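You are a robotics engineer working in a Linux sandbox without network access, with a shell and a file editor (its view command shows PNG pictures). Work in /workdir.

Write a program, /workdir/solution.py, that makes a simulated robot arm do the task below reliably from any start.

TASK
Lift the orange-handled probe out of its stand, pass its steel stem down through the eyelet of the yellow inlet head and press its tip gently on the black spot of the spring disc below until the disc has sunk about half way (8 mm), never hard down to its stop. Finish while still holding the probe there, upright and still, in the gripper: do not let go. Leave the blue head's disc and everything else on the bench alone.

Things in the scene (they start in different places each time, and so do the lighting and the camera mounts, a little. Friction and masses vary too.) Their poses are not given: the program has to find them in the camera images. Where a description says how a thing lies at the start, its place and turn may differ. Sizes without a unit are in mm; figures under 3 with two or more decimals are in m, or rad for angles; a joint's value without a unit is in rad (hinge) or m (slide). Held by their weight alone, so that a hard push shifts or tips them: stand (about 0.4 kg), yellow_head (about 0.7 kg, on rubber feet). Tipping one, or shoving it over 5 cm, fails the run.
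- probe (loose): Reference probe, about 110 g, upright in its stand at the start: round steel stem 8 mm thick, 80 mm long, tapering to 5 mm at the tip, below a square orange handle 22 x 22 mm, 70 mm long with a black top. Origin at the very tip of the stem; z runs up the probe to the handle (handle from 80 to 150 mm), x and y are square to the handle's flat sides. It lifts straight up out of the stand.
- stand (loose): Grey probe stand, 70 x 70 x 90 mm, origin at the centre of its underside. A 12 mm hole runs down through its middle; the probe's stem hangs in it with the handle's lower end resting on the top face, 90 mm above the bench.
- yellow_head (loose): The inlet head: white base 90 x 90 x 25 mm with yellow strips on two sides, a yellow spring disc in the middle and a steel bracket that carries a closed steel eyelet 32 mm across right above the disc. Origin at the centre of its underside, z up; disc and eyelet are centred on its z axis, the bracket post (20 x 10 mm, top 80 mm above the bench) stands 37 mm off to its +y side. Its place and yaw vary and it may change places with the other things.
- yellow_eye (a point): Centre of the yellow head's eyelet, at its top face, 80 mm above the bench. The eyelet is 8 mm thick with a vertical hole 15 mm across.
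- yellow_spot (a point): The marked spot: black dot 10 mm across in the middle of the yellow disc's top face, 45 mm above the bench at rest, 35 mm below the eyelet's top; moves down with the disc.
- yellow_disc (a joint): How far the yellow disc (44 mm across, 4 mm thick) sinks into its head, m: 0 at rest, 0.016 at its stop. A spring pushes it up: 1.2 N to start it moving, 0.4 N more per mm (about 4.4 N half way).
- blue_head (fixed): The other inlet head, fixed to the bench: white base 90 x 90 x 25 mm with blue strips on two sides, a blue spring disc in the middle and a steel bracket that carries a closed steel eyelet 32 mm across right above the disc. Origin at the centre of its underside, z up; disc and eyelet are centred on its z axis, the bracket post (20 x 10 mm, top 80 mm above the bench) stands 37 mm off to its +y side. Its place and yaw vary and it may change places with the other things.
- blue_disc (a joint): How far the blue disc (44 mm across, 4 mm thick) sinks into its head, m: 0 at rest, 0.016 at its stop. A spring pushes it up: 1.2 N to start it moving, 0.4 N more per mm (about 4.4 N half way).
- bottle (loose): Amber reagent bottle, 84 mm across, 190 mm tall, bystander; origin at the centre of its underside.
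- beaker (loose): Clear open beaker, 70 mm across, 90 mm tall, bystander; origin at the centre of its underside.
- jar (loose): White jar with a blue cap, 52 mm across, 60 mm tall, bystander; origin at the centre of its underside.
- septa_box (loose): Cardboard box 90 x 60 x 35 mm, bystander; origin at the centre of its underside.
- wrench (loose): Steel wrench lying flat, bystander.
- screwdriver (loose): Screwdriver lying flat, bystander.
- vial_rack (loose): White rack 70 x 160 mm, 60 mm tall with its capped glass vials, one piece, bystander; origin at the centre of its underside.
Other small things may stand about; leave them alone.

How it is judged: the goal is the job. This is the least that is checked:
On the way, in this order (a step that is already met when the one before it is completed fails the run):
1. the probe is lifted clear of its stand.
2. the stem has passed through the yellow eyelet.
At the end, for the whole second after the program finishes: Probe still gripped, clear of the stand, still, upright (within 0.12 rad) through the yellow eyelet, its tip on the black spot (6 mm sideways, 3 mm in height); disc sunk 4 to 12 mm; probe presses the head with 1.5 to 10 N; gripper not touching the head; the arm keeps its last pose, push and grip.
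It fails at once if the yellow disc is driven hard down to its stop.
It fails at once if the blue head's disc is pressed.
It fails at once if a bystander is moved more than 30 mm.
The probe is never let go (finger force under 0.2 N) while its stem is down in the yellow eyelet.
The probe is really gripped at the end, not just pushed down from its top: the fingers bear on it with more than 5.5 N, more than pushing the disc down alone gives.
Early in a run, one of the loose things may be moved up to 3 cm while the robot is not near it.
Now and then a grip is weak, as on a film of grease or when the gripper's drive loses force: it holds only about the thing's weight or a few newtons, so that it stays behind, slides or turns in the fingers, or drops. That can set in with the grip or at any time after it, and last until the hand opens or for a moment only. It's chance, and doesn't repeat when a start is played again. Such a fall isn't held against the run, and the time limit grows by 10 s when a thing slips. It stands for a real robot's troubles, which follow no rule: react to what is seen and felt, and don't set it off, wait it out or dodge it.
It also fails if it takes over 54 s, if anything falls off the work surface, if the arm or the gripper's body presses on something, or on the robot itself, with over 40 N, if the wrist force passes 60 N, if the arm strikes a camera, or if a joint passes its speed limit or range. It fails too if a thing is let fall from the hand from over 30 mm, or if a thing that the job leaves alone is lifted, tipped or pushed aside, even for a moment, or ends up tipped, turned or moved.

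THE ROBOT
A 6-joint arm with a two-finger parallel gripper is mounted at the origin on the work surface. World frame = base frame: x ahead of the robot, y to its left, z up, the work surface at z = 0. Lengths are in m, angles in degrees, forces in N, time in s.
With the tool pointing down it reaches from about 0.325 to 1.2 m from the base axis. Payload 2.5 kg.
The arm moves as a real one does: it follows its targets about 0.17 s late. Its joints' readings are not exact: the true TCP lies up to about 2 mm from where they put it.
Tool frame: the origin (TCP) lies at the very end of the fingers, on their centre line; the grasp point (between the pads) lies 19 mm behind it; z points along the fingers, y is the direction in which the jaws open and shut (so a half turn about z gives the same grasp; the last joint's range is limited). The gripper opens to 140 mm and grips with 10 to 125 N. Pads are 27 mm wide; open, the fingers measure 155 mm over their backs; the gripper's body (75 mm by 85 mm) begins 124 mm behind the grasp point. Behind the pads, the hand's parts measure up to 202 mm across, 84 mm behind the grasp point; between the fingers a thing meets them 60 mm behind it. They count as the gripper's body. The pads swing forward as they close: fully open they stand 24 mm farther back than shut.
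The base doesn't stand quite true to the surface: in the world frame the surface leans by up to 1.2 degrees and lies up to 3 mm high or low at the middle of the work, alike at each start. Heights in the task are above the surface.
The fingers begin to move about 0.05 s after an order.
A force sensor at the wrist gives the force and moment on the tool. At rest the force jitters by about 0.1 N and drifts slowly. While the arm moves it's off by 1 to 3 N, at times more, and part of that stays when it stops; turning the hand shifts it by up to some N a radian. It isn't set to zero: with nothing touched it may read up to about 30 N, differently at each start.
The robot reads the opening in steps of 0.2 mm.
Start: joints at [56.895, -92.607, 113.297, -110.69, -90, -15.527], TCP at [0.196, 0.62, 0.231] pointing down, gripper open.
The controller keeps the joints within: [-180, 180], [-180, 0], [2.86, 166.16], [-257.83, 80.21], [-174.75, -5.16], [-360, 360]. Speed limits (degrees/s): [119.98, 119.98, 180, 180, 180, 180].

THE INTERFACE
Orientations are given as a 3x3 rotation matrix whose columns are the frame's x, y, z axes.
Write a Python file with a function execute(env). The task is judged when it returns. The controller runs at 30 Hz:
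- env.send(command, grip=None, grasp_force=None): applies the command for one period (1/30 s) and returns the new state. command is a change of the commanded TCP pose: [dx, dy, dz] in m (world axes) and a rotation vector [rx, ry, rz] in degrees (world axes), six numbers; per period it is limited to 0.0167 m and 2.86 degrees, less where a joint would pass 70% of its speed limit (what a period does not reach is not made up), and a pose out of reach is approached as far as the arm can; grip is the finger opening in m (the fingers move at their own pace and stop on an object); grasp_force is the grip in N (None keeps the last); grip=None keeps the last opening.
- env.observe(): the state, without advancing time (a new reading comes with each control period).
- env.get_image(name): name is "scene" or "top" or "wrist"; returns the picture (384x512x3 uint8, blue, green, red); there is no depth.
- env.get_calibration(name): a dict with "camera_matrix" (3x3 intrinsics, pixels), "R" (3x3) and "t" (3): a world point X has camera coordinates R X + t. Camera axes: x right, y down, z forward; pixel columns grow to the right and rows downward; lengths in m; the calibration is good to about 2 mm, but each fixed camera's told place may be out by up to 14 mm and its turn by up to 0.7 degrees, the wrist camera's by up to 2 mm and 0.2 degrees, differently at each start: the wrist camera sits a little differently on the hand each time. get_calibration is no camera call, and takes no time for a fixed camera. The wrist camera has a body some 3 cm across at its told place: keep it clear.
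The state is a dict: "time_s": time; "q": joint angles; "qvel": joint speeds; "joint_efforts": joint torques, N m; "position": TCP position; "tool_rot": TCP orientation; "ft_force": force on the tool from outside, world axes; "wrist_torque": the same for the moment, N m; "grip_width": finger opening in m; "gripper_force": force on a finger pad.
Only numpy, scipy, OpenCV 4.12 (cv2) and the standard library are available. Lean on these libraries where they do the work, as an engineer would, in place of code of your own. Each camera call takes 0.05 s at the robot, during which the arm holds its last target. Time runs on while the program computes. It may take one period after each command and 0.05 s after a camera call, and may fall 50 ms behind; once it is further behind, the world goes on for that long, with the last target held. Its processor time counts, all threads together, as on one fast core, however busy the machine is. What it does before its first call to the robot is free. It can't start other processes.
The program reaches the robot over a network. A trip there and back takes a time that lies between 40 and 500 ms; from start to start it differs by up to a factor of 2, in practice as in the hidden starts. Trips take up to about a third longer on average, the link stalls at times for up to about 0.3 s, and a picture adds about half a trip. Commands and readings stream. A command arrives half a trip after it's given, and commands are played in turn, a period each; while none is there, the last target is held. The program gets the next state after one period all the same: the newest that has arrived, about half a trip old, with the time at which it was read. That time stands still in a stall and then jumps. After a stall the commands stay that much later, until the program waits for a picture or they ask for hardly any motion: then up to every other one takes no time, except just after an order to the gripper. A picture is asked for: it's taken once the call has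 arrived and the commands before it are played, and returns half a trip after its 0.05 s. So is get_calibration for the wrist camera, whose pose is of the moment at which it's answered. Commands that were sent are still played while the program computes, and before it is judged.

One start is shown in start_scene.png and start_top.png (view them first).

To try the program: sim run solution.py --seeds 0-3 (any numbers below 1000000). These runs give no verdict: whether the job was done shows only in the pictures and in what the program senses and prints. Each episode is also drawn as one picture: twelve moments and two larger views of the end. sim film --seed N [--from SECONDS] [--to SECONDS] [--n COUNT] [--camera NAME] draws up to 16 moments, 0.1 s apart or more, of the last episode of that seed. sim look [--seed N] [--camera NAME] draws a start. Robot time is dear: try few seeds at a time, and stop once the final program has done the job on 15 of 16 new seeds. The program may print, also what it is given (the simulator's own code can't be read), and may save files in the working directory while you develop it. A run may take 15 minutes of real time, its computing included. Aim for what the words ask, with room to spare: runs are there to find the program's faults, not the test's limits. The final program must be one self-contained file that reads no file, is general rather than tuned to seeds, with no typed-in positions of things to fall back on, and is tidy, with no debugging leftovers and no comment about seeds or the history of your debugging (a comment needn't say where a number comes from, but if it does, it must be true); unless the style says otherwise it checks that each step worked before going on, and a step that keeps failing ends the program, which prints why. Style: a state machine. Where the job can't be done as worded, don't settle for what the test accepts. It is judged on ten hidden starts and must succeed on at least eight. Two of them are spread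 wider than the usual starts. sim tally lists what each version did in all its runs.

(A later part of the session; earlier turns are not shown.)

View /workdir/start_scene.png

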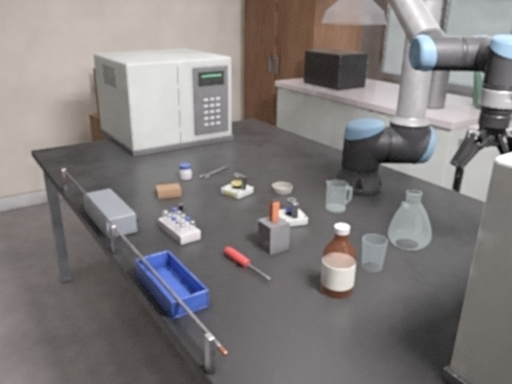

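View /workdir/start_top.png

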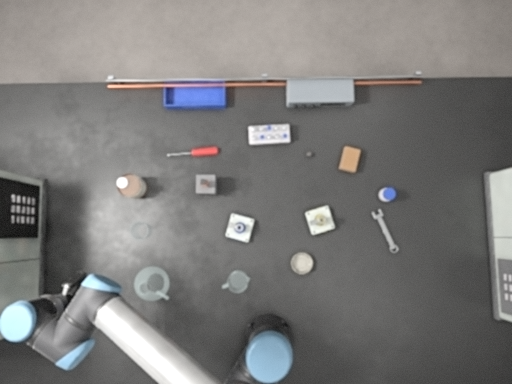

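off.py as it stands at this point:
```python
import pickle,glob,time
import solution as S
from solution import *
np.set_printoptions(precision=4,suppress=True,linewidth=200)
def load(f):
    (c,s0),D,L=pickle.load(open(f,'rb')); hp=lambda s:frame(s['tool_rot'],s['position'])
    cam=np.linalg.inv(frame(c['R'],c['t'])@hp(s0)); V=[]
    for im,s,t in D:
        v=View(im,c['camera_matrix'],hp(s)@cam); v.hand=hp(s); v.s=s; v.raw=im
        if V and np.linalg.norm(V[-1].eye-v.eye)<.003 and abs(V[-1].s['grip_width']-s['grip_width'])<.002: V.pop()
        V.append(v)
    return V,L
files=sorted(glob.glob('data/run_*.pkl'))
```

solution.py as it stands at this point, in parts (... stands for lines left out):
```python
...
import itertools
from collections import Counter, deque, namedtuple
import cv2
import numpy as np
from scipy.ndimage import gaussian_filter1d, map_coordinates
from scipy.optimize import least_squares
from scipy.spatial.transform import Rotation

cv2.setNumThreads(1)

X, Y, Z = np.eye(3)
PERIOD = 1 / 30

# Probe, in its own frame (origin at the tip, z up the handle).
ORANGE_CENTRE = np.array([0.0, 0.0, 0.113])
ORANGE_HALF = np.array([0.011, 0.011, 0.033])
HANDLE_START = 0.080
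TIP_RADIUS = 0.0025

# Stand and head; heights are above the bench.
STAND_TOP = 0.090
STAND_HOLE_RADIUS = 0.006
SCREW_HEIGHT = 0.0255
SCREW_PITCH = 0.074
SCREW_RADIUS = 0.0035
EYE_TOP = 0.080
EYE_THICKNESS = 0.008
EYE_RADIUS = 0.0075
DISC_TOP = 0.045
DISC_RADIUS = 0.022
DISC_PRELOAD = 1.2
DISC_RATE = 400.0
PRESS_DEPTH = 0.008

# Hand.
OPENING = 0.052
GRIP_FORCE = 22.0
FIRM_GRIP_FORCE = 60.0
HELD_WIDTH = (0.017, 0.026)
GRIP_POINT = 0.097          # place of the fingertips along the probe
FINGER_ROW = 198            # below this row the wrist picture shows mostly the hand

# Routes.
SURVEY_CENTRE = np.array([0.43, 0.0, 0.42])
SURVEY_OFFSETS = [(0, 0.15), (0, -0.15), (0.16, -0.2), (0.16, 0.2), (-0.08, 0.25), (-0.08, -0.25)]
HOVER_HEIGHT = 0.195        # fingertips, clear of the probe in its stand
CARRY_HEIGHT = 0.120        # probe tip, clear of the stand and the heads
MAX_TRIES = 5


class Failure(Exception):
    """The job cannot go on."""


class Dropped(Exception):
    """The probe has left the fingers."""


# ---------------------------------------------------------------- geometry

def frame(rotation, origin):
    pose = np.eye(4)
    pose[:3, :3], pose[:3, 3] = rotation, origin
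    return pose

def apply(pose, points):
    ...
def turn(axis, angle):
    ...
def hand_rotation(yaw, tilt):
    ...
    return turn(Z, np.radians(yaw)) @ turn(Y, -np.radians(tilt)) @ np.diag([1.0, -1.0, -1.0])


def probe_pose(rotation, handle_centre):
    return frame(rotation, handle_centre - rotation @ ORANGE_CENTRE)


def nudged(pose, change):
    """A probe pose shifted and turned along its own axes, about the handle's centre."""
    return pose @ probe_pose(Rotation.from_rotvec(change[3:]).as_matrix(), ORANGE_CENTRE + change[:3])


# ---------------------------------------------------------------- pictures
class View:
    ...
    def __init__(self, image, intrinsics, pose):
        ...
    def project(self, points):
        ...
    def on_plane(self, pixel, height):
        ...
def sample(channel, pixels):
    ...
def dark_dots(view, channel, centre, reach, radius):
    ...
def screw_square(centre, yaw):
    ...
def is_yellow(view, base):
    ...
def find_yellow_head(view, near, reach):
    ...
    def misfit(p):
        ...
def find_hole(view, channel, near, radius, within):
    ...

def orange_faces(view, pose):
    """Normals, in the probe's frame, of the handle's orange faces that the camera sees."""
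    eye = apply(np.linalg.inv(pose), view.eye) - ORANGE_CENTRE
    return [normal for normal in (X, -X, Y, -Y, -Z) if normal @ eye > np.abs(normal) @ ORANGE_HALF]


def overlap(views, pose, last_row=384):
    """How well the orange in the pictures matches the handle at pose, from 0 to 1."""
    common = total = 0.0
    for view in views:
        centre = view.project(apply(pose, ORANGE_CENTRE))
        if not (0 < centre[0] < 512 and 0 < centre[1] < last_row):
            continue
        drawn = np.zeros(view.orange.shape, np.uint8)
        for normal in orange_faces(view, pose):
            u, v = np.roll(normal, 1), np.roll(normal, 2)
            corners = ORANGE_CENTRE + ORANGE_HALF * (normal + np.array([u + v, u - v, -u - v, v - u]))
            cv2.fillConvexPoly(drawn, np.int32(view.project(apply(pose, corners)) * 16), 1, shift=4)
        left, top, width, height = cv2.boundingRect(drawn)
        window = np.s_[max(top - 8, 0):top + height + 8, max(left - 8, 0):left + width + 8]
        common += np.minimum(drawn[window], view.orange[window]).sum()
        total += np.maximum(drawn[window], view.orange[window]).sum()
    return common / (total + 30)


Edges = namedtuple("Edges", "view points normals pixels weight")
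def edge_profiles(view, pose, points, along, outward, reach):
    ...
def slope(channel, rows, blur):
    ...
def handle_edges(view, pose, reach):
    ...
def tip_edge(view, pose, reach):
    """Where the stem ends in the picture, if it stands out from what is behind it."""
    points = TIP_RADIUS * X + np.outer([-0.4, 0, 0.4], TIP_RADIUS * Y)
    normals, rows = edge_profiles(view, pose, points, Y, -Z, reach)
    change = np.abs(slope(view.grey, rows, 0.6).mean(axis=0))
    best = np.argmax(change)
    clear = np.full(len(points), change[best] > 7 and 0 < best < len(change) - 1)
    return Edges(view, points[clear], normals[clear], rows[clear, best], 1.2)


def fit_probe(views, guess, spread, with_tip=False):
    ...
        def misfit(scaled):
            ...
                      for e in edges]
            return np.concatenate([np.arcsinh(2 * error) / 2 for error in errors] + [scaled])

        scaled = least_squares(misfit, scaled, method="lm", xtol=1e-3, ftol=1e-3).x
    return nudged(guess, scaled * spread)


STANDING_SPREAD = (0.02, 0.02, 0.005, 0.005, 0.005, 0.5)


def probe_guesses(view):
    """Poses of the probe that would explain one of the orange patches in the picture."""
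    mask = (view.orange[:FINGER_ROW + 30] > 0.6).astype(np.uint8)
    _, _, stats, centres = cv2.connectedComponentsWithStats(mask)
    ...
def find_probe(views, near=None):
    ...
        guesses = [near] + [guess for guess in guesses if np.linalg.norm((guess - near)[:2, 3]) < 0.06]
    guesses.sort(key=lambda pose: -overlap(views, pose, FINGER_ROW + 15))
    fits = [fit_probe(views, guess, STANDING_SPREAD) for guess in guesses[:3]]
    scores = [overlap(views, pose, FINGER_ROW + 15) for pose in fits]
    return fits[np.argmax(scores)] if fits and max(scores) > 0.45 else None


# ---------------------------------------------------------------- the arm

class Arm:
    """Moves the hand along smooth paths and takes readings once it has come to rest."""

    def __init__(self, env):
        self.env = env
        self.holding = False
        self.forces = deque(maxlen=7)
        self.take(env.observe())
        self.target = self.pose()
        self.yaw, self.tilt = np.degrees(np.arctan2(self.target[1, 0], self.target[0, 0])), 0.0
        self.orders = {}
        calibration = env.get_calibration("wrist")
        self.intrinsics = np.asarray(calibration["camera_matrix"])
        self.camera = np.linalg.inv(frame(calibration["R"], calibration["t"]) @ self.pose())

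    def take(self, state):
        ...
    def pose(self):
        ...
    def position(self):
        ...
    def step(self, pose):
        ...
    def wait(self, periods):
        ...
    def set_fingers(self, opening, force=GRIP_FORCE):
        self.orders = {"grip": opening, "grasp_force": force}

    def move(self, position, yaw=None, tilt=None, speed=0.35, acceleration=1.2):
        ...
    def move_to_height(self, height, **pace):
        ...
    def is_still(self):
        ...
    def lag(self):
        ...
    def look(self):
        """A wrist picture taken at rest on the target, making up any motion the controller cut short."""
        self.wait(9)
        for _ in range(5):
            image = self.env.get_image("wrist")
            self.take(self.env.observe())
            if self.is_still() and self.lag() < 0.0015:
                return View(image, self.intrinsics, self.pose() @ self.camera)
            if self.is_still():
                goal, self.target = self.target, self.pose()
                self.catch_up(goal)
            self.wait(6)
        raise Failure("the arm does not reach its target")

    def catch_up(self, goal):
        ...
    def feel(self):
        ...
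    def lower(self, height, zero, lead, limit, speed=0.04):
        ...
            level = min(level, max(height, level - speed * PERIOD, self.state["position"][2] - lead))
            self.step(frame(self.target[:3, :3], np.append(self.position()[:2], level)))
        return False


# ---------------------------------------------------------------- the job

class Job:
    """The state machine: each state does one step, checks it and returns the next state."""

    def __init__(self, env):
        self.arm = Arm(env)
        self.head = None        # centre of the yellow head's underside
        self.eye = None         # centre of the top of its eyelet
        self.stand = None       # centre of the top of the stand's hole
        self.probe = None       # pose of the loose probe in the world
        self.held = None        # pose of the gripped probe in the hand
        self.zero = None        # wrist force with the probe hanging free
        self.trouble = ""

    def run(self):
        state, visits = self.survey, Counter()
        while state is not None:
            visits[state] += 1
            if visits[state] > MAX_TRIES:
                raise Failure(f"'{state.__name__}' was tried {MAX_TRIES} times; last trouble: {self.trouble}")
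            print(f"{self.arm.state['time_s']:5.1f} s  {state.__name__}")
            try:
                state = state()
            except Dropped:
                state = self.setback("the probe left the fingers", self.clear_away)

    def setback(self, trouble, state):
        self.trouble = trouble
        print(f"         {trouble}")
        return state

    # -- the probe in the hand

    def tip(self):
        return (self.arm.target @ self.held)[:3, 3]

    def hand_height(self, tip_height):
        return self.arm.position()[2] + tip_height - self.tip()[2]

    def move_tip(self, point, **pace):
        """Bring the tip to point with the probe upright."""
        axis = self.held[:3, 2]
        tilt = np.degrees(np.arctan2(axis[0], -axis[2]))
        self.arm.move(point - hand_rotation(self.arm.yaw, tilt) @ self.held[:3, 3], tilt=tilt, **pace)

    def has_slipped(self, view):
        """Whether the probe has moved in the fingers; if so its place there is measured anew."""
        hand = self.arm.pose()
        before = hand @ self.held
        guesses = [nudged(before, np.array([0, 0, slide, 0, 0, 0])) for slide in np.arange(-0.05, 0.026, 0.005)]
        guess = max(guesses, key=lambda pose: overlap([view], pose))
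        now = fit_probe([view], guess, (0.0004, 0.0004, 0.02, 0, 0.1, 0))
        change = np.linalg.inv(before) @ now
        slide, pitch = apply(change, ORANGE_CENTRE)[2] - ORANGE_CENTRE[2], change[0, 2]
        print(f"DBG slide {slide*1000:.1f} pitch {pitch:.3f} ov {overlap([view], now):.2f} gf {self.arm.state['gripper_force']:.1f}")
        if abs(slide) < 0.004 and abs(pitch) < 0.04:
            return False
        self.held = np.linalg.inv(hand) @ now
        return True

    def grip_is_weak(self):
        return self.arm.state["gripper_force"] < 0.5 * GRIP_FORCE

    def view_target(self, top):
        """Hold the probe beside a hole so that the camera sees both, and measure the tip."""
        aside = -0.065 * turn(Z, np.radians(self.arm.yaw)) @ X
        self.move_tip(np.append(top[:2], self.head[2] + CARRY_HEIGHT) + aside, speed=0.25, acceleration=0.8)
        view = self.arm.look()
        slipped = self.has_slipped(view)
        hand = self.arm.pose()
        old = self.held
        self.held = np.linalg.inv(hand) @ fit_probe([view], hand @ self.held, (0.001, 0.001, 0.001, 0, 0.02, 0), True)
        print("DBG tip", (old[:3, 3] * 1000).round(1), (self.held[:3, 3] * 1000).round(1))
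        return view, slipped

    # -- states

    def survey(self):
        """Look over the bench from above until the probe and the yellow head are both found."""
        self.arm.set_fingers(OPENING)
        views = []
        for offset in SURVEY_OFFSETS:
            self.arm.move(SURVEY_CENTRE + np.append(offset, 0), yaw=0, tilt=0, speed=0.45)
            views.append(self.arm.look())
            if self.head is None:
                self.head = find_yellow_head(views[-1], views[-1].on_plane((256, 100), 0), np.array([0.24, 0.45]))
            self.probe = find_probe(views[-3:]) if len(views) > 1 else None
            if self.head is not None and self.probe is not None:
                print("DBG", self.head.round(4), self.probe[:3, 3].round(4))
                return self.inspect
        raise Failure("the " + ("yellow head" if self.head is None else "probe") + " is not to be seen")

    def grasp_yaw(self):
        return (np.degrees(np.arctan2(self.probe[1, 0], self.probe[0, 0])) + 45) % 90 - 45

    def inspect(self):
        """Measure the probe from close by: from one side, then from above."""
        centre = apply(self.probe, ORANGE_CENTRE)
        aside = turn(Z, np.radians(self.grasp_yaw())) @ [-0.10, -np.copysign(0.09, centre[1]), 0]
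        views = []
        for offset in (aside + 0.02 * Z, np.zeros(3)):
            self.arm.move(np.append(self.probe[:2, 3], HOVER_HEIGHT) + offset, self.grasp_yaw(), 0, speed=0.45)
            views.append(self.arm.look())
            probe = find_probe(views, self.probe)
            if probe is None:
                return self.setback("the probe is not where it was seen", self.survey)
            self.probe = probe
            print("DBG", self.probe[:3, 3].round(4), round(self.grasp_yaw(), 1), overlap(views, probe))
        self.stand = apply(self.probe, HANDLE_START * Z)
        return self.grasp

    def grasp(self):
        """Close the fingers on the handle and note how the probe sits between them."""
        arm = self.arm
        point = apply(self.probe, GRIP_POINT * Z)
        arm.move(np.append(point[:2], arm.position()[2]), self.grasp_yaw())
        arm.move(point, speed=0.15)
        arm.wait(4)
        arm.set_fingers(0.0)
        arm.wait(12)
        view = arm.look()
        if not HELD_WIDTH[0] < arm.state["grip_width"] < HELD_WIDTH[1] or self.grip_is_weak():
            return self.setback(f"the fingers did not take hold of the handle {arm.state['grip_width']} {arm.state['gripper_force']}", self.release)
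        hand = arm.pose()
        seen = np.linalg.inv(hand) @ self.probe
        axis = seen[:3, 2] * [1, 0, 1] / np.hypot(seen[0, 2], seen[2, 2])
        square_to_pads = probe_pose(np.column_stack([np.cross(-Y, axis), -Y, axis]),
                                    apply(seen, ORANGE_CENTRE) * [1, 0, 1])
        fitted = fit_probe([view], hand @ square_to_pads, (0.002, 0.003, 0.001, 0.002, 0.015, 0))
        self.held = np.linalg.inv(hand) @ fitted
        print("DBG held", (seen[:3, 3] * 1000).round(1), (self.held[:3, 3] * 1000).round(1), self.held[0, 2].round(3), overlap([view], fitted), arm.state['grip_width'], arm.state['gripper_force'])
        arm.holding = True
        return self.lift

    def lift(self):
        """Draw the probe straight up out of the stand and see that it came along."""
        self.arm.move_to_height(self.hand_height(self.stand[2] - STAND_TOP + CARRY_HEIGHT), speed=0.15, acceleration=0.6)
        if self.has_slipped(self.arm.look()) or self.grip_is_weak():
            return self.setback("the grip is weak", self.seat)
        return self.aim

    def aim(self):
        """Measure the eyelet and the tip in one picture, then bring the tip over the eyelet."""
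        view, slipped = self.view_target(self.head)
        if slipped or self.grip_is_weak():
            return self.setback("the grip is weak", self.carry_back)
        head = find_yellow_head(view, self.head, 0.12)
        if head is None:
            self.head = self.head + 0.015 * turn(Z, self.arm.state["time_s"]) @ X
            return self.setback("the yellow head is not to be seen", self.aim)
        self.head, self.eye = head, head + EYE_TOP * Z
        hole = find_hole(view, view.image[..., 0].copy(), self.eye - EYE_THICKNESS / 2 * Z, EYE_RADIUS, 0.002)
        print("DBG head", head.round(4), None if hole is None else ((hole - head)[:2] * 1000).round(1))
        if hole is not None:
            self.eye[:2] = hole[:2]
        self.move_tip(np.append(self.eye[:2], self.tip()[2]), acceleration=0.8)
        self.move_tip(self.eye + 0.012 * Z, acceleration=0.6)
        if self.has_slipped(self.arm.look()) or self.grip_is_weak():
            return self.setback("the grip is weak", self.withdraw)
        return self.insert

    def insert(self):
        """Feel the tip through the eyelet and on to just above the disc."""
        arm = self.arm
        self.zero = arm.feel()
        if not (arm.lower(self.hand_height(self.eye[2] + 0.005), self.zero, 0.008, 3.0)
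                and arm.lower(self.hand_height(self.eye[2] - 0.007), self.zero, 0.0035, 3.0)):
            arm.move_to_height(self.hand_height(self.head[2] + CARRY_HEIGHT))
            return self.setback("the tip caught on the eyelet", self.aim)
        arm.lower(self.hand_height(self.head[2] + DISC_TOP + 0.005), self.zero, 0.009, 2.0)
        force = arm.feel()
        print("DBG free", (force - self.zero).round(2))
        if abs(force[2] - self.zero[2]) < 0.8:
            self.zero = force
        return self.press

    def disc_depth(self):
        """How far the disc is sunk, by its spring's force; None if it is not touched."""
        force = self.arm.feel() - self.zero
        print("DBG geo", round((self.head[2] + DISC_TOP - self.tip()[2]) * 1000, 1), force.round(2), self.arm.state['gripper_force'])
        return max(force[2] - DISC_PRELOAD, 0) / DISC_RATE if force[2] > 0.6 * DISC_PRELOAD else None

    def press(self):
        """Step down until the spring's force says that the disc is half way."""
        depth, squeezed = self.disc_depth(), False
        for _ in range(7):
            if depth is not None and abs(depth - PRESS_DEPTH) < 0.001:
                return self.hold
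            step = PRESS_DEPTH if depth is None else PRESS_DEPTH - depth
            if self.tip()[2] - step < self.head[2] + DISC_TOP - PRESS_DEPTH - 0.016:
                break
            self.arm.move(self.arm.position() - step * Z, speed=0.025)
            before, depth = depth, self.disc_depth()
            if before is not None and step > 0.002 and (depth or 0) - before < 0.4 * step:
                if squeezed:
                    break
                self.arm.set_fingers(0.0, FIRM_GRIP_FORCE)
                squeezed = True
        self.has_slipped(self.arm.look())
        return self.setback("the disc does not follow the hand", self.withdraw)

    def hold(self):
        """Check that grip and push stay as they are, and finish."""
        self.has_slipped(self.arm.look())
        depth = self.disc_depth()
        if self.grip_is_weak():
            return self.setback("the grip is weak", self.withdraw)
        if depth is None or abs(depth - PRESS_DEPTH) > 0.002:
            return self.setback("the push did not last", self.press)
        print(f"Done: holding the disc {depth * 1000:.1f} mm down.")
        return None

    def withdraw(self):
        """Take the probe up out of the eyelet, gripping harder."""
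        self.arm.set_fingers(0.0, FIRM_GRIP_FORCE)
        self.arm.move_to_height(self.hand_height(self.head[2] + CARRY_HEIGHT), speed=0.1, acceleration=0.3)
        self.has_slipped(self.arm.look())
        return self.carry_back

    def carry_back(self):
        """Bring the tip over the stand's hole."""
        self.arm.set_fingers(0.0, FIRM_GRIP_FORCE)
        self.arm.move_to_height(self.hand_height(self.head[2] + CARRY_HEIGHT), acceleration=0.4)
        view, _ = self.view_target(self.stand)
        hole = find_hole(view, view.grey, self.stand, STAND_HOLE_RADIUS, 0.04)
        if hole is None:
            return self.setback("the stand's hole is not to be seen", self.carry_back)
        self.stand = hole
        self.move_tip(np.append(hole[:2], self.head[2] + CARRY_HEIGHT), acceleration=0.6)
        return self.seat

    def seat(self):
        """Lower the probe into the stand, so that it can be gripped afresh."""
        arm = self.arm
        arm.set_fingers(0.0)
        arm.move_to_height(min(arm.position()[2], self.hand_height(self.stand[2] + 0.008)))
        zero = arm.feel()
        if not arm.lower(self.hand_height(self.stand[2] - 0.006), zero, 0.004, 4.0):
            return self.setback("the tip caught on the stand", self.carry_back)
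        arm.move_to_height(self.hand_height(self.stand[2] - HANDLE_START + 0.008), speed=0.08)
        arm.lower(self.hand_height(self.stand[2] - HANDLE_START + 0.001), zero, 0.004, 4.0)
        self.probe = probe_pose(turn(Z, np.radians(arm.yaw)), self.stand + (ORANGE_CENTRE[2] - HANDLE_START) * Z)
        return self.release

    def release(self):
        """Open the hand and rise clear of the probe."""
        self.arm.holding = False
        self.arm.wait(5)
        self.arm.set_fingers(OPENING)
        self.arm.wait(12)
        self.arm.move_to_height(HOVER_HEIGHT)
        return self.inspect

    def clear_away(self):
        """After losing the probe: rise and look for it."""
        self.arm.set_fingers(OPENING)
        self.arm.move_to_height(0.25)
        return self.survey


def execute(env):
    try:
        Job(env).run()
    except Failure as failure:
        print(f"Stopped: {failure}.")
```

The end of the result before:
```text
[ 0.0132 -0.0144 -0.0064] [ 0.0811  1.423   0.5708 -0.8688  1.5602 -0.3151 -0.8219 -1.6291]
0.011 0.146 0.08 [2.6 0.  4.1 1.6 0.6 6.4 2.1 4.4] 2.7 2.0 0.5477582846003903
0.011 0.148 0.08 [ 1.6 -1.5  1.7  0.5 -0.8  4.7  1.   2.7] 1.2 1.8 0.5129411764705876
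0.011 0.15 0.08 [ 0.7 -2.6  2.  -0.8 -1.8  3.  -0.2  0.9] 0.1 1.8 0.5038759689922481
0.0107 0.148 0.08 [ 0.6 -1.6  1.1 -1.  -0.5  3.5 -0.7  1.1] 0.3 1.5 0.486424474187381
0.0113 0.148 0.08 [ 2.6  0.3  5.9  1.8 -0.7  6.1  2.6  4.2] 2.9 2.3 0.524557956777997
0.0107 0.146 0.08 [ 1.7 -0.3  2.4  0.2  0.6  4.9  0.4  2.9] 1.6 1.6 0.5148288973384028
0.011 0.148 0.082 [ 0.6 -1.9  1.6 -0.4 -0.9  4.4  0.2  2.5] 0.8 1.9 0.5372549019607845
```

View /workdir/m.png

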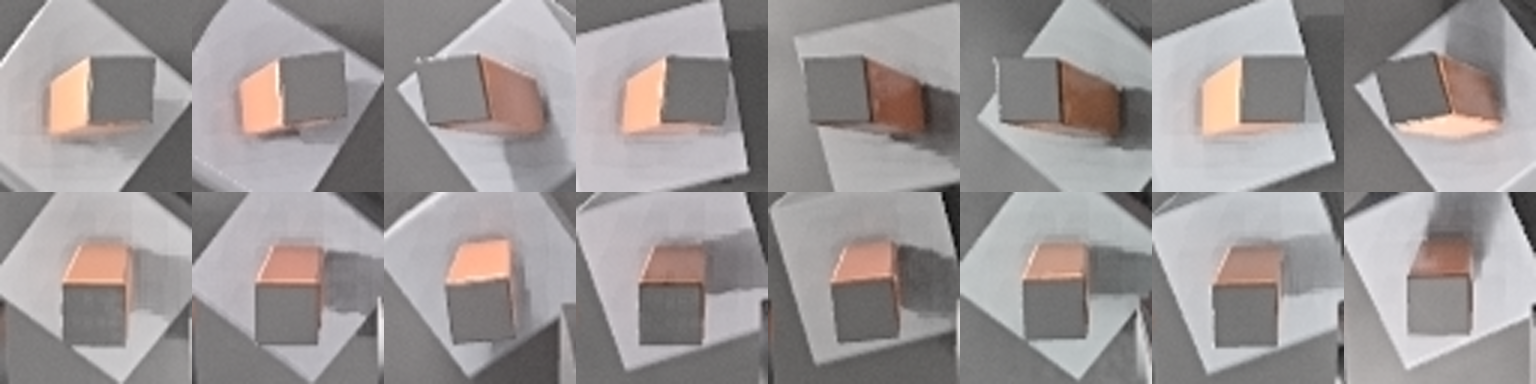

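```bash
cd /workdir; python3 - <<'E'
s=open('solution.py').read()
def rep(a,b):
    global s
    assert s.count(a)==1,a
    s=s.replace(a,b)
def between(a,b,new):
    global s
    i=s.index(a); j=s.index(b,i); s=s[:i]+new+s[j:]
rep("""ORANGE_CENTRE = np.array([0.0, 0.0, 0.113])
ORANGE_HALF = np.array([0.011, 0.011, 0.033])
""","""ORANGE_CENTRE = np.array([0.0, 0.0, 0.114])
ORANGE_HALF = np.array([0.0107, 0.0107, 0.034])
""")
between("# Hand.","class Failure",'''# Hand.
OPENING = 0.052
NARROW_OPENING = 0.040      # for a probe that lies among other things
GRIP_FORCE = 22.0
FIRM_GRIP_FORCE = 60.0
HELD_WIDTH = (0.017, 0.026)
GRIP_POINT = 0.097          # place of the fingertips along the probe
PAD_HALF_WIDTH = 0.0135
WRIST_LENGTH = 0.36         # from the fingertips back to the wrist's centre
MIN_REACH = 0.34
FINGER_ROW = 200            # below this row the wrist picture shows mostly the hand

# Routes and retries.
SURVEY_CENTRE = np.array([0.42, 0.0, 0.44])
SURVEY_OFFSETS = [(0, 0.15), (0, -0.15), (0.2, -0.2), (0.2, 0.2), (-0.08, 0.3), (-0.08, -0.3)]
HOVER_HEIGHT = 0.195        # fingertips, clear of the probe in its stand
TURN_HEIGHT = 0.26          # fingertips, while a fallen probe is swung upright
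CARRY_HEIGHT = 0.120        # probe tip, clear of the stand and the heads
PICK_TRIALS = [(30, 0.100), (18, 0.125), (45, 0.100)]                      # tilt, place along the probe
AIM_TRIALS = [(0, 0), (0.003, 0), (-0.003, 0), (0, 0.003), (0, -0.003)]    # shifts after a miss
MAX_TRIES = 5


''')
rep("def nudged(",'''def heading(direction):
    return np.degrees(np.arctan2(direction[1], direction[0]))


def is_lying(pose):
    return pose[2, 2] < 0.8


def nudged(''')
rep("return Edges(view, points[clear], normals[clear], rows[clear, best], 1.2)","return Edges(view, points[clear], normals[clear], rows[clear, best], 2.0)")
between("STANDING_SPREAD =","# ---------------------------------------------------------------- the arm",'''def cap_place(view, pose):
    """How far up the probe at pose its orange front is seen to meet the black cap."""
    places = np.arange(0.092, 0.182, 0.0004)
    across = np.linspace(-0.006, 0.006, 9)
    rows = view.project(apply(pose, ORANGE_HALF[0] * X + across[:, None, None] * Y + places[:, None] * Z))
    fall = np.maximum(-slope(view.warmth, rows, 1.5).mean(axis=0), 0)
    sharpness = np.hypot(slope(view.grey, rows, 0.7).mean(axis=0), slope(view.warmth, rows, 0.7).mean(axis=0))
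    return places[np.argmax(fall * sharpness)]


def stem_contrast(views, pose):
    """How strongly a long thin thing shows where the stem of a lying probe would be."""
    places, across = np.linspace(0.012, 0.072, 25), np.linspace(-0.009, 0.009, 19)
    points = apply(pose, places[:, None, None] * Z + across[:, None] * Y)
    return sum(np.abs(np.median(np.diff(sample(view.grey, view.project(points))), axis=0)).sum() for view in views)


def probe_guesses(view, fallen):
    """Poses of the probe that would explain one of the orange patches in the picture."""
    mask = (view.orange[:FINGER_ROW + 30] > 0.6).astype(np.uint8)
    count, labels, stats, centres = cv2.connectedComponentsWithStats(mask)
    for label in range(1, count):
        if not 20 < stats[label, cv2.CC_STAT_AREA] < 2500:
            continue
        for tip_height in [STAND_TOP - HANDLE_START] + [DISC_TOP] * fallen:
            face = view.on_plane(centres[label], tip_height + ORANGE_CENTRE[2])
            away = (face - view.eye) * [1, 1, 0]
            for yaw in np.radians([-30, 0, 30]):
                yield probe_pose(turn(Z, yaw), face + ORANGE_HALF[0] * away / np.linalg.norm(away))
        if fallen:
            long_axis = np.linalg.eigh(np.cov(np.nonzero(labels == label)[::-1]))[1][:, 1]
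            centre = view.on_plane(centres[label], ORANGE_HALF[0])
            axis = view.on_plane(centres[label] + long_axis, ORANGE_HALF[0]) - centre
            axis /= np.linalg.norm(axis)
            yield probe_pose(np.column_stack([Z, np.cross(axis, Z), axis]), centre)


def probe_spread(pose):
    """How far a guess may be out: a probe lying about, leaning in the eyelet or upright in its stand."""
    if is_lying(pose):
        return 0.008, 0.02, 0.02, 0.3, 0.05, 0.03
    if pose[2, 3] > DISC_TOP - 0.015:
        return 0.02, 0.02, 0.005, 0.1, 0.1, 0.5
    return 0.02, 0.02, 0.005, 0.005, 0.005, 0.5


def find_probe(views, fallen, near=None):
    """The probe's pose from one or more pictures; or None. Unless fallen, it is taken to be in its stand."""
    guesses = [guess for view in views for guess in probe_guesses(view, fallen)]
    if near is not None:
        guesses = [near] + [guess for guess in guesses
                            if np.linalg.norm(apply(guess - near, ORANGE_CENTRE)) < 0.06]
    guesses.sort(key=lambda pose: -overlap(views, pose))
    fits = [fit_probe(views, guess, probe_spread(guess)) for guess in guesses[:4]]
    best = max(fits, key=lambda pose: overlap(views, pose), default=None)
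    if best is None or overlap(views, best) < 0.45:
        return None
    if is_lying(best):
        end_for_end = nudged(best, np.array([0, 0, 0, np.pi, 0, 0]))
        best = max(best, end_for_end, key=lambda pose: stem_contrast(views, pose))
        best = fit_probe(views, best, probe_spread(best))
    return best


''')
rep("def overlap(views, pose, last_row=384):","def overlap(views, pose):")
rep("0 < centre[1] < last_row","0 < centre[1] < FINGER_ROW + 20")
rep("self.yaw, self.tilt = np.degrees(np.arctan2(self.target[1, 0], self.target[0, 0])), 0.0","self.yaw, self.tilt = heading(self.target[:, 0]), 0.0")
rep("self.wait(9)","self.wait(10)")
between("class Job:","def execute",'''class Job:
    """The state machine: each state does one step, checks it and returns the next state."""

    def __init__(self, env):
        self.arm = Arm(env)
        self.head = None        # centre of the yellow head's underside
        self.lean = np.zeros(3)  # how far its eyelet lies off the vertical through that centre
        self.stand = None       # centre of the top of the stand's hole
        self.probe = None       # pose of the loose probe in the world
        self.held = None        # pose of the gripped probe in the hand
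        self.cap = None         # where its cap was seen when it was gripped
        self.zero = None        # wrist force with the probe hanging free
        self.fallen = False     # the probe has been dropped, and may be anywhere
        self.slipped = False    # the probe has moved in the present grip
        self.troubles = Counter()

    def run(self):
        state = self.survey
        while state is not None:
            print(f"{self.arm.state['time_s']:5.1f} s  {state.__name__}")
            try:
                state = state()
            except Dropped:
                self.fallen = True
                state = self.setback("the probe left the fingers", self.release if state == self.lift else self.rise)

    def setback(self, trouble, state):
        """Go on with state to put a trouble right, unless that trouble keeps coming back."""
        self.troubles[trouble] += 1
        if self.troubles[trouble] >= MAX_TRIES:
            raise Failure(f"{trouble}, {MAX_TRIES} times")
        print(f"         {trouble}")
        return state

    # -- taking hold

    def grasp_pose(self):
        """Position, yaw and tilt of the hand that grips the loose probe."""
        if not is_lying(self.probe):
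            return apply(self.probe, GRIP_POINT * Z), (heading(self.probe[:, 0]) + 45) % 90 - 45, 0.0
        # Lean the fingers towards the tip, so that the hand still points downwards with the probe upright.
        tilt, place = PICK_TRIALS[self.troubles[NO_ROOM] % len(PICK_TRIALS)]
        point, yaw = apply(self.probe, place * Z), heading(-self.probe[:, 2])
        while tilt > 10 and np.hypot(*(point - WRIST_LENGTH * hand_rotation(yaw, tilt) @ Z)[:2]) < MIN_REACH + 0.03:
            tilt -= 2
        above_axis = PAD_HALF_WIDTH * np.sin(np.radians(tilt)) + 0.004 - ORANGE_HALF[0]
        return point + above_axis * Z, yaw, tilt

    def hover_height(self):
        return max(HOVER_HEIGHT, apply(self.probe, 0.150 * Z)[2] + 0.03)

    # -- the probe in the hand

    def tip(self):
        return (self.arm.target @ self.held)[:3, 3]

    def hand_height(self, tip_height):
        return self.arm.position()[2] + tip_height - self.tip()[2]

    def upright_tilt(self):
        return np.degrees(np.arctan2(self.held[0, 2], -self.held[2, 2]))

    def is_side_grip(self):
        return self.upright_tilt() < -25

    def move_tip(self, point, yaw=None, **pace):
        """Bring the tip to point with the probe upright."""
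        yaw, tilt = self.arm.yaw if yaw is None else yaw, self.upright_tilt()
        self.arm.move(point - hand_rotation(yaw, tilt) @ self.held[:3, 3], yaw, tilt, **pace)

    def grip_is_slack(self):
        return self.arm.state["gripper_force"] < 0.5 * GRIP_FORCE

    def grip_has_failed(self, view):
        """Whether the grip is slack or the probe has slid in it; keeps track of where the probe is."""
        slide = cap_place(view, self.arm.pose() @ self.held) - self.cap
        print(f"DBG slide {slide*1000:.1f} gf {self.arm.state['gripper_force']:.1f}")
        if abs(slide) > 0.004:
            self.held = self.held @ frame(np.eye(3), slide * Z)
            self.slipped = True
        return self.slipped or self.grip_is_slack()

    def view_beside(self, point, tries):
        """A picture with the probe held beside point so that both show; measures the tip in it."""
        if self.is_side_grip():
            yaw, aside = self.arm.yaw - 20 * (tries > 0), 0.07 + 0.02 * tries
        else:
            yaw, aside = self.arm.yaw, -0.065 + 0.02 * np.sin(2 * tries)
            if point[0] + aside * np.cos(np.radians(yaw)) < MIN_REACH:
                yaw = np.copysign(90, point[1])
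        station = np.append(point[:2], self.head[2] + CARRY_HEIGHT) + aside * turn(Z, np.radians(yaw)) @ X
        self.move_tip(station, yaw, speed=0.25, acceleration=0.8)
        view, hand = self.arm.look(), self.arm.pose()
        failed = self.grip_has_failed(view)
        old = self.held
        spread = np.array([0.001, 0.001, 0.001, 0, 0.02, 0]) * (3 if failed or self.is_side_grip() else 1)
        self.held = np.linalg.inv(hand) @ fit_probe([view], hand @ self.held, spread, with_tip=True)
        self.cap = cap_place(view, hand @ self.held)
        print("DBG tip", (old[:3, 3] * 1000).round(1), (self.held[:3, 3] * 1000).round(1), round(self.upright_tilt(), 1))
        return view, failed

    def bring_tip_over(self, point, gap):
        self.move_tip(np.append(point[:2], self.tip()[2]), acceleration=0.8)
        self.move_tip(point + gap * Z, acceleration=0.6)

    def eye(self):
        return self.head + self.lean + EYE_TOP * Z

    def disc_depth(self):
        """How far the disc is sunk, by its spring's force; None if it is not touched."""
        force = self.arm.feel() - self.zero
        print("DBG geo", round((self.head[2] + DISC_TOP - self.tip()[2]) * 1000, 1), force.round(2), round(self.arm.state['gripper_force'], 1))
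        return max(force[2] - DISC_PRELOAD, 0) / DISC_RATE if force[2] > 0.6 * DISC_PRELOAD else None

    # -- states: the job itself

    def survey(self):
        """Look over the bench from above until the probe and the yellow head are both found."""
        arm = self.arm
        arm.set_fingers(OPENING)
        side, views = np.sign(arm.position()[1]), []
        for ahead, across in SURVEY_OFFSETS:
            arm.move(SURVEY_CENTRE + [ahead, side * across, 0], yaw=0, tilt=0, speed=0.45)
            view = arm.look()
            views.append(view)
            if self.head is None:
                self.head = find_yellow_head(view, view.on_plane((256, 125), 0), np.array([0.27, 0.45]))
            self.probe = find_probe(views[-3:], self.fallen) if len(views) > 1 else None
            if self.head is not None and self.probe is not None:
                print("DBG", self.head.round(4), self.probe[:3, 3].round(4), self.probe[:3, 2].round(2))
                return self.inspect
        raise Failure(f"the {'yellow head' if self.head is None else 'probe'} is not to be seen on the bench")

    def inspect(self):
        """Measure the probe from close by: from one side, then from above."""
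        arm = self.arm
        point, yaw, _ = self.grasp_pose()
        yaw = 0 if is_lying(self.probe) else yaw
        beside = point + turn(Z, np.radians(yaw)) @ [-0.11, -np.copysign(0.11, point[1]), 0]
        arm.move([max(beside[0], MIN_REACH), beside[1], self.hover_height() + 0.02], yaw, 0, speed=0.45)
        views = [arm.look()]
        self.probe = find_probe(views, self.fallen, self.probe)
        if self.probe is not None:
            print("DBG", self.probe[:3, 3].round(4), self.probe[:3, 2].round(2), round(self.grasp_pose()[1], 1), overlap(views, self.probe))
            point, yaw, tilt = self.grasp_pose()
            arm.move(np.append(point[:2], self.hover_height()), yaw, tilt)
            views.append(arm.look())
            self.probe = find_probe(views, self.fallen, self.probe)
        if self.probe is None:
            return self.setback("the probe is not where it was seen", self.rise)
        print("DBG", self.probe[:3, 3].round(4), self.probe[:3, 2].round(2), round(self.grasp_pose()[1], 1), overlap(views, self.probe))
        if not is_lying(self.probe) and self.probe[2, 3] < DISC_TOP - 0.015:
            self.stand, self.fallen = apply(self.probe, HANDLE_START * Z), False
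        return self.approach

    def approach(self):
        """Come down around the handle."""
        arm = self.arm
        point, yaw, tilt = self.grasp_pose()
        arm.move(np.append(point[:2], arm.position()[2]), (yaw - arm.yaw + 180) % 360 - 180 + arm.yaw, tilt)
        if not is_lying(self.probe):
            arm.move(point, speed=0.15)
            return self.grasp
        arm.set_fingers(NARROW_OPENING)
        arm.move_to_height(max(0.11, point[2]))
        zero = arm.feel()
        if not (arm.lower(point[2] + 0.025, zero, 0.015, 5.0, speed=0.06) and arm.lower(point[2], zero, 0.005, 4.0)):
            if arm.state["position"][2] > point[2] + 0.005:
                return self.setback(NO_ROOM, self.release)
            arm.move_to_height(arm.state["position"][2] + 0.004)
        return self.grasp

    def grasp(self):
        """Close the fingers and note how the probe sits between them."""
        arm = self.arm
        arm.wait(4)
        arm.set_fingers(0.0)
        arm.wait(12)
        view, hand = arm.look(), arm.pose()
        if not HELD_WIDTH[0] < arm.state["grip_width"] < HELD_WIDTH[1] or self.grip_is_slack():
            print("DBG", arm.state['grip_width'], arm.state['gripper_force'])
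            return self.setback("the fingers did not take hold of the handle", self.release)
        seen = np.linalg.inv(hand) @ self.probe
        axis = seen[:3, 2] * [1, 0, 1] / np.hypot(seen[0, 2], seen[2, 2])
        square_to_pads = probe_pose(np.column_stack([np.cross(-Y, axis), -Y, axis]),
                                    apply(seen, ORANGE_CENTRE) * [1, 0, 1])
        fitted = fit_probe([view], hand @ square_to_pads, (0.002, 0.003, 0.001, 0.002, 0.015, 0))
        self.held, self.cap, self.slipped = np.linalg.inv(hand) @ fitted, cap_place(view, fitted), False
        print("DBG held", (seen[:3, 3] * 1000).round(1), (self.held[:3, 3] * 1000).round(1), round(self.upright_tilt(), 1), overlap([view], fitted), self.cap.round(4), round(arm.state['gripper_force'], 1))
        arm.holding = True
        return self.raise_fallen if self.fallen else self.lift

    def lift(self):
        """Draw the probe straight up out of the stand and see that it came along."""
        bench = self.stand[2] - STAND_TOP
        self.arm.move_to_height(self.hand_height(bench + CARRY_HEIGHT), speed=0.15, acceleration=0.6)
        if self.grip_has_failed(self.arm.look()):
            return self.setback(WEAK_GRIP, self.seat)
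        return self.aim

    def aim(self):
        """Measure the eyelet and the tip in one picture, then bring the tip over the eyelet."""
        view, failed = self.view_beside(self.head, self.troubles[NO_HEAD])
        if failed:
            return self.setback(WEAK_GRIP, self.carry_back)
        head = find_yellow_head(view, self.head, 0.12)
        if head is None:
            return self.setback(NO_HEAD, self.aim)
        self.head, middle = head, head + (EYE_TOP - EYE_THICKNESS / 2) * Z
        if not self.is_side_grip():
            hole = find_hole(view, view.image[..., 0].copy(), middle, EYE_RADIUS, 0.0025)
            self.lean = self.lean if hole is None else hole - middle
        print("DBG head", head.round(4), (self.lean * 1000).round(1))
        shift = turn(Z, np.radians(self.arm.yaw)) @ np.append(AIM_TRIALS[self.troubles[MISSED_EYE]], 0)
        self.bring_tip_over(self.eye() + shift, 0.013)
        if self.grip_has_failed(self.arm.look()):
            return self.setback(WEAK_GRIP, self.withdraw)
        return self.insert

    def insert(self):
        """Feel the tip through the eyelet and on to just above the disc."""
        arm = self.arm
        self.zero = arm.feel()
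        top = self.eye()[2]
        if not (arm.lower(self.hand_height(top + 0.006), self.zero, 0.008, 3.0)
                and arm.lower(self.hand_height(top - 0.007), self.zero, 0.0035, 3.0)):
            arm.move_to_height(self.hand_height(self.head[2] + CARRY_HEIGHT), acceleration=0.4)
            return self.setback(MISSED_EYE, self.aim)
        arm.lower(self.hand_height(self.head[2] + DISC_TOP + 0.007), self.zero, 0.009, 2.0)
        for _ in range(3):
            force = arm.feel() - self.zero
            print("DBG free", force.round(2))
            sideways = np.hypot(force[0], force[1])
            if sideways < 1.0:
                break
            arm.move(arm.position() + 0.001 * force * [1, 1, 0] / sideways)
        if abs(force[2]) < 0.8:
            self.zero = self.zero + force
        return self.press

    def press(self):
        """Step down until the spring's force says that the disc is half way; grip harder if the probe gives."""
        arm = self.arm
        depth, lost = self.disc_depth(), 0.0
        for _ in range(8):
            if depth is not None and abs(depth - PRESS_DEPTH) < 0.0008:
                return self.hold
            step = PRESS_DEPTH - (depth or 0)
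            if self.tip()[2] - step < self.head[2] + DISC_TOP - PRESS_DEPTH - 0.016:
                break
            arm.move(arm.position() - step * Z, speed=0.025)
            before, depth = depth, self.disc_depth()
            if before is not None:
                lost += step - ((depth or 0) - before)
            if lost > 0.002:
                if arm.force == FIRM_GRIP_FORCE:
                    break
                print("         the probe gives way in the fingers: gripping harder")
                arm.set_fingers(0.0, FIRM_GRIP_FORCE)
                arm.wait(8)
                depth, lost = self.disc_depth(), 0.0
        return self.setback("the disc does not follow the hand", self.withdraw)

    def hold(self):
        """Check that grip and push last, and finish."""
        self.arm.wait(12)
        depth = self.disc_depth()
        if self.grip_is_slack():
            return self.setback(WEAK_GRIP, self.withdraw)
        if depth is None or abs(depth - PRESS_DEPTH) > 0.0015:
            return self.setback("the push did not last", self.press)
        print(f"Done: holding the disc {depth * 1000:.1f} mm down.")
        return None

    # -- states: putting a slip or a drop right

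    def withdraw(self):
        """Take the probe up out of the eyelet, gripping hard."""
        self.arm.set_fingers(0.0, FIRM_GRIP_FORCE)
        self.arm.wait(6)
        self.arm.move_to_height(self.hand_height(self.head[2] + CARRY_HEIGHT), speed=0.1, acceleration=0.3)
        self.grip_has_failed(self.arm.look())
        return self.carry_back

    def carry_back(self):
        """Bring the tip over the stand's hole."""
        self.arm.set_fingers(0.0, FIRM_GRIP_FORCE)
        self.arm.move_to_height(self.hand_height(self.head[2] + CARRY_HEIGHT), acceleration=0.4)
        view, _ = self.view_beside(self.stand, self.troubles[NO_STAND])
        hole = find_hole(view, view.grey, self.stand, STAND_HOLE_RADIUS, 0.04)
        if hole is None:
            return self.setback(NO_STAND, self.carry_back)
        print("DBG hole", hole.round(4), self.stand.round(4))
        self.stand = hole
        shift = turn(Z, np.radians(self.arm.yaw)) @ np.append(AIM_TRIALS[self.troubles[MISSED_STAND]], 0)
        self.bring_tip_over(hole + shift, 0.012)
        return self.seat

    def seat(self):
        """Lower the probe into the stand, so that it can be gripped afresh."""
        arm, top = self.arm, self.stand[2]
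        arm.move_to_height(min(arm.position()[2], self.hand_height(top + 0.010)))
        arm.set_fingers(0.0)
        zero = arm.feel()
        if not arm.lower(self.hand_height(top - 0.007), zero, 0.004, 4.0):
            return self.setback(MISSED_STAND, self.carry_back)
        if arm.lower(self.hand_height(top - HANDLE_START + 0.010), zero, 0.015, 5.0, speed=0.07):
            arm.lower(self.hand_height(top - HANDLE_START), zero, 0.004, 3.0)
        self.probe = frame(turn(Z, np.radians(arm.yaw)), self.stand - HANDLE_START * Z)
        self.fallen = False
        return self.release

    def release(self):
        """Open the hand and rise clear of the probe."""
        arm = self.arm
        arm.holding = False
        arm.wait(5)
        arm.set_fingers(NARROW_OPENING if is_lying(self.probe) else OPENING)
        arm.wait(12)
        arm.move_to_height(max(arm.position()[2], self.hover_height()))
        return self.inspect

    def rise(self):
        """Get clear of everything before looking for the probe again."""
        self.arm.move_to_height(max(self.arm.position()[2], TURN_HEIGHT))
        return self.survey

    def raise_fallen(self):
        """Lift the fallen probe and swing it upright, with the wrist on the far side of it."""
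        arm = self.arm
        arm.move_to_height(TURN_HEIGHT, speed=0.25, acceleration=0.6)
        arm.move(arm.position(), -10, self.upright_tilt())
        arm.move(np.append(self.head[:2], TURN_HEIGHT), speed=0.25, acceleration=0.8)
        return self.aim


''')
rep("MAX_TRIES = 5\n",'''MAX_TRIES = 5

WEAK_GRIP = "the grip is weak"
NO_ROOM = "the fingers find no room beside the fallen probe"
NO_HEAD = "the yellow head is not to be seen"
NO_STAND = "the stand's hole is not to be seen"
MISSED_EYE = "the tip caught on the eyelet"
MISSED_STAND = "the tip caught on the stand"
''')
rep("""        self.orders = {"grip": opening, "grasp_force": force}""","""        self.orders, self.force = {"grip": opening, "grasp_force": force}, force""")
rep("        self.orders = {}\n","        self.orders, self.force = {}, GRIP_FORCE\n")
open('solution.py','w').write(s)
E
cat > t7.py <<'E'
from off import *
for f in files:
    V,L=load(f); p=find_probe(V[2:4],False); q=find_probe(V[:2],True)
    seen=np.linalg.inv(V[4].hand)@p
    axis = seen[:3, 2] * [1, 0, 1] / np.hypot(seen[0, 2], seen[2, 2])
    sq = probe_pose(np.column_stack([np.cross(-Y, axis), -Y, axis]),apply(seen, ORANGE_CENTRE) * [1, 0, 1])
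    held=np.linalg.inv(V[4].hand)@fit_probe([V[4]], V[4].hand@sq, (0.002, 0.003, 0.001, 0.002, 0.015, 0))
    h2=np.linalg.inv(V[6].hand)@fit_probe([V[6]], V[6].hand@held, (0.001, 0.001, 0.001, 0, 0.02, 0),True)
    print((q-p)[:3,3]*1000,held[:3,3]*1000,h2[:3,3]*1000,[round(float(cap_place(v,v.hand@held))*1000,1) for v in V[4:]])
E
python3 t7.py
```

```text
[-0.2491 -0.9676 -3.141 ] [-1.073   0.7934 98.8777] [ 0.6858  0.6668 98.9969] [148.0, 147.6, 148.8, 149.6, 153.6]
[ 0.0341 16.1328 32.3542] [ 0.3679  0.3996 98.2092] [ 1.4819  0.0373 97.9286] [148.4, 148.0, 150.0, 148.4, 148.8]
[ 0.7568  0.4277 -3.1048] [ 2.2818 -0.275  98.9505] [ 3.1276 -0.1536 99.3653] [148.0, 148.0, 148.4, 148.0, 148.0]
[ 0.3669  0.7019 -0.5479] [ 0.7654  0.9962 99.3313] [ 1.8682  1.0238 99.0033] [148.4, 148.4, 151.2, 148.0, 148.4]
[ 1.1546  1.7102 -2.0983] [ 2.1739  0.9918 99.0131] [ 3.4118  1.1213 98.817 ] [148.4, 147.6, 149.6, 147.2]
[-1.4853  0.266  -1.2432] [ 0.9117  0.1773 99.7407] [ 1.3931 -0.9381 99.7551] [148.0, 145.6, 148.4, 146.4]
[-0.0016 -1.1904 -3.2569] [ 0.8105  0.1117 99.1855] [ 1.6846  0.5262 99.4089] [148.4, 148.4, 146.0, 148.0]
[ 1.3818 -2.3244  2.0539] [  2.7203   1.9326 100.1862] [  3.5902   1.7012 100.36  ] [148.8, 144.4, 146.4, 144.8]
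```

```bash
cd /workdir; python3 -c "
from off import *
rows=[]
for i in (3,5,6,7):
    V,L=load(files[i]); rows.append(np.hstack([cv2.resize(v.raw[185:235,220:275],None,fx=6,fy=6,interpolation=cv2.INTER_CUBIC) for v in V[4:8]]))
cv2.imwrite('m.png',np.vstack(rows))"
```

View /workdir/m.png

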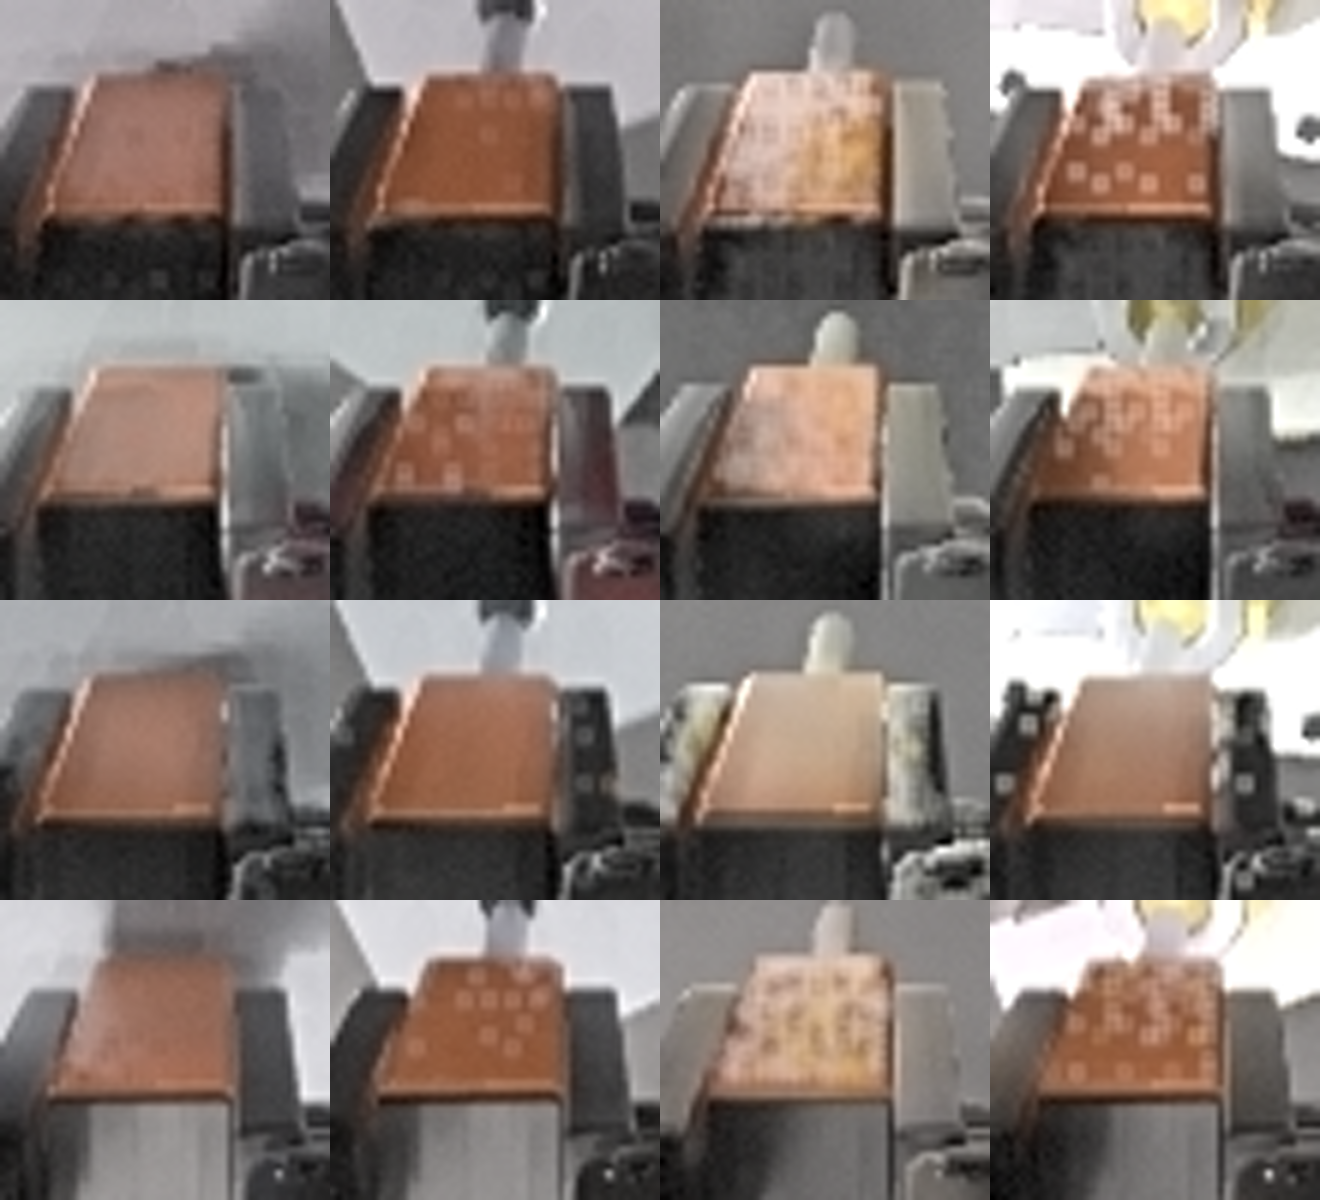

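```bash
cd /workdir; cat > t8.py <<'E'
from off import *
data=[]
for f in files:
    V,L=load(f); p=find_probe(V[2:4],False); seen=np.linalg.inv(V[4].hand)@p
    sq = probe_pose(np.diag([1,-1,-1.]),apply(seen, ORANGE_CENTRE) * [1, 0, 1])
    held=np.linalg.inv(V[4].hand)@fit_probe([V[4]], V[4].hand@sq, (0.002, 0.003, 0.001, 0.002, 0.015, 0)); data.append((V,held))
places = np.arange(0.092, 0.182, 0.0004); across = np.linspace(-0.006, 0.006, 9)
def m(view,pose,k):
    rows = view.project(apply(pose, ORANGE_HALF[0] * X + across[:, None, None] * Y + places[:, None] * Z))
    f=lambda ch,b:np.maximum(-slope(ch,rows,b).mean(0),0)
    sc={'w1':lambda:f(view.warmth,1),'w2':lambda:f(view.warmth,2),'r':lambda:f(view.image[...,2],1.5)*f(view.warmth,1.5),
        'sat':lambda:f(view.warmth/(view.grey+40),1.5),'or':lambda:f(np.clip(view.warmth,0,45),1.5),'sq':lambda:f(np.sqrt(np.clip(view.warmth,5,200)),1.5),'or30':lambda:f(np.clip(view.warmth,0,30),1.5)}[k]()
    return places[np.argmax(sc)]*1000
for k in ('w1','w2','r','sat','or','sq','or30'):
    out=[np.array([m(v,v.hand@h,k) for v in V[4:]]) for V,h in data]
    print(k,' | '.join(str((o[1:]-o[0]).round(1)) for o in out), np.mean([o[0] for o in out]))
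E
python3 t8.py
```

```text
w1 [-0.4  0.  -0.4  5.2] | [-0.4  0.4 -0.4 -0.4] | [ 0.4 -0.4 -0.4 -0.4] | [-0.4  0.4  0.  -0.4] | [ 0.  -0.4 -0.4] | [-1.2  0.  -0.4] | [-0.4 -0.8  0. ] | [-0.4  0.  -0.4] 147.84999999999965
w2 [-0.4  0.  -0.4  5.2] | [-0.4  0.4  0.  -0.4] | [ 0.  -1.6 -1.2 -0.8] | [-0.8  0.4 -0.4 -0.4] | [-0.4  0.  -0.8] | [-1.6  0.4 -0.4] | [-0.4 -0.8 -0.4] | [-0.4  0.8  0. ] 148.14999999999966
r [-0.4  0.4  0.8  5.6] | [0.  1.2 0.4 0.4] | [-0.4  0.  -0.4  0. ] | [-0.4  0.8 -0.4 -0.4] | [-0.4  0.4 -0.8] | [-1.2  0.4 -0.4] | [ 0.  -1.2 -0.4] | [0.  2.  0.4] 147.79999999999967
sat [ 0.   0.8 -0.4  6.4] | [ 0.4  0.8 -0.4 -1.2] | [ 0.  -0.4 -0.4  0. ] | [ 0.   0.   0.  -0.4] | [ 0.  -2.4 -0.8] | [-0.4  0.8  0.8] | [ 0.  -1.6 -0.8] | [0.4 1.2 0.8] 150.09999999999965
or [ 0.  -0.4 -1.6  3.6] | [ 0.4  0.4  0.  -0.4] | [ 0.4 -0.4  0.  -0.4] | [0.4 0.4 0.8 0.4] | [ 0.4 -0.4 -0.4] | [-0.4  0.8  1.2] | [ 0.4 -0.8  0. ] | [0.4 0.4 0.4] 150.09999999999965
sq [ 0.   0.  -0.8  4.8] | [ 0.   0.8  0.  -0.4] | [-0.4 -4.8 -0.4  0. ] | [0.  0.4 0.  0. ] | [ 0.  -0.4 -0.4] | [-0.4  0.8  0.4] | [ 0.  -0.8  0. ] | [0.  0.8 0.4] 149.54999999999967
or30 [ 0.  -0.4 -1.6  3.6] | [ 0.   0.4  0.  -0.4] | [ 0.  -0.8 -0.4 -0.4] | [0.4 0.4 0.8 0.4] | [ 0.4 -0.8 -0.8] | [-0.4  0.8  1.2] | [ 0.4 -0.4  0. ] | [0.4 0.8 0.4] 151.49999999999963
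```

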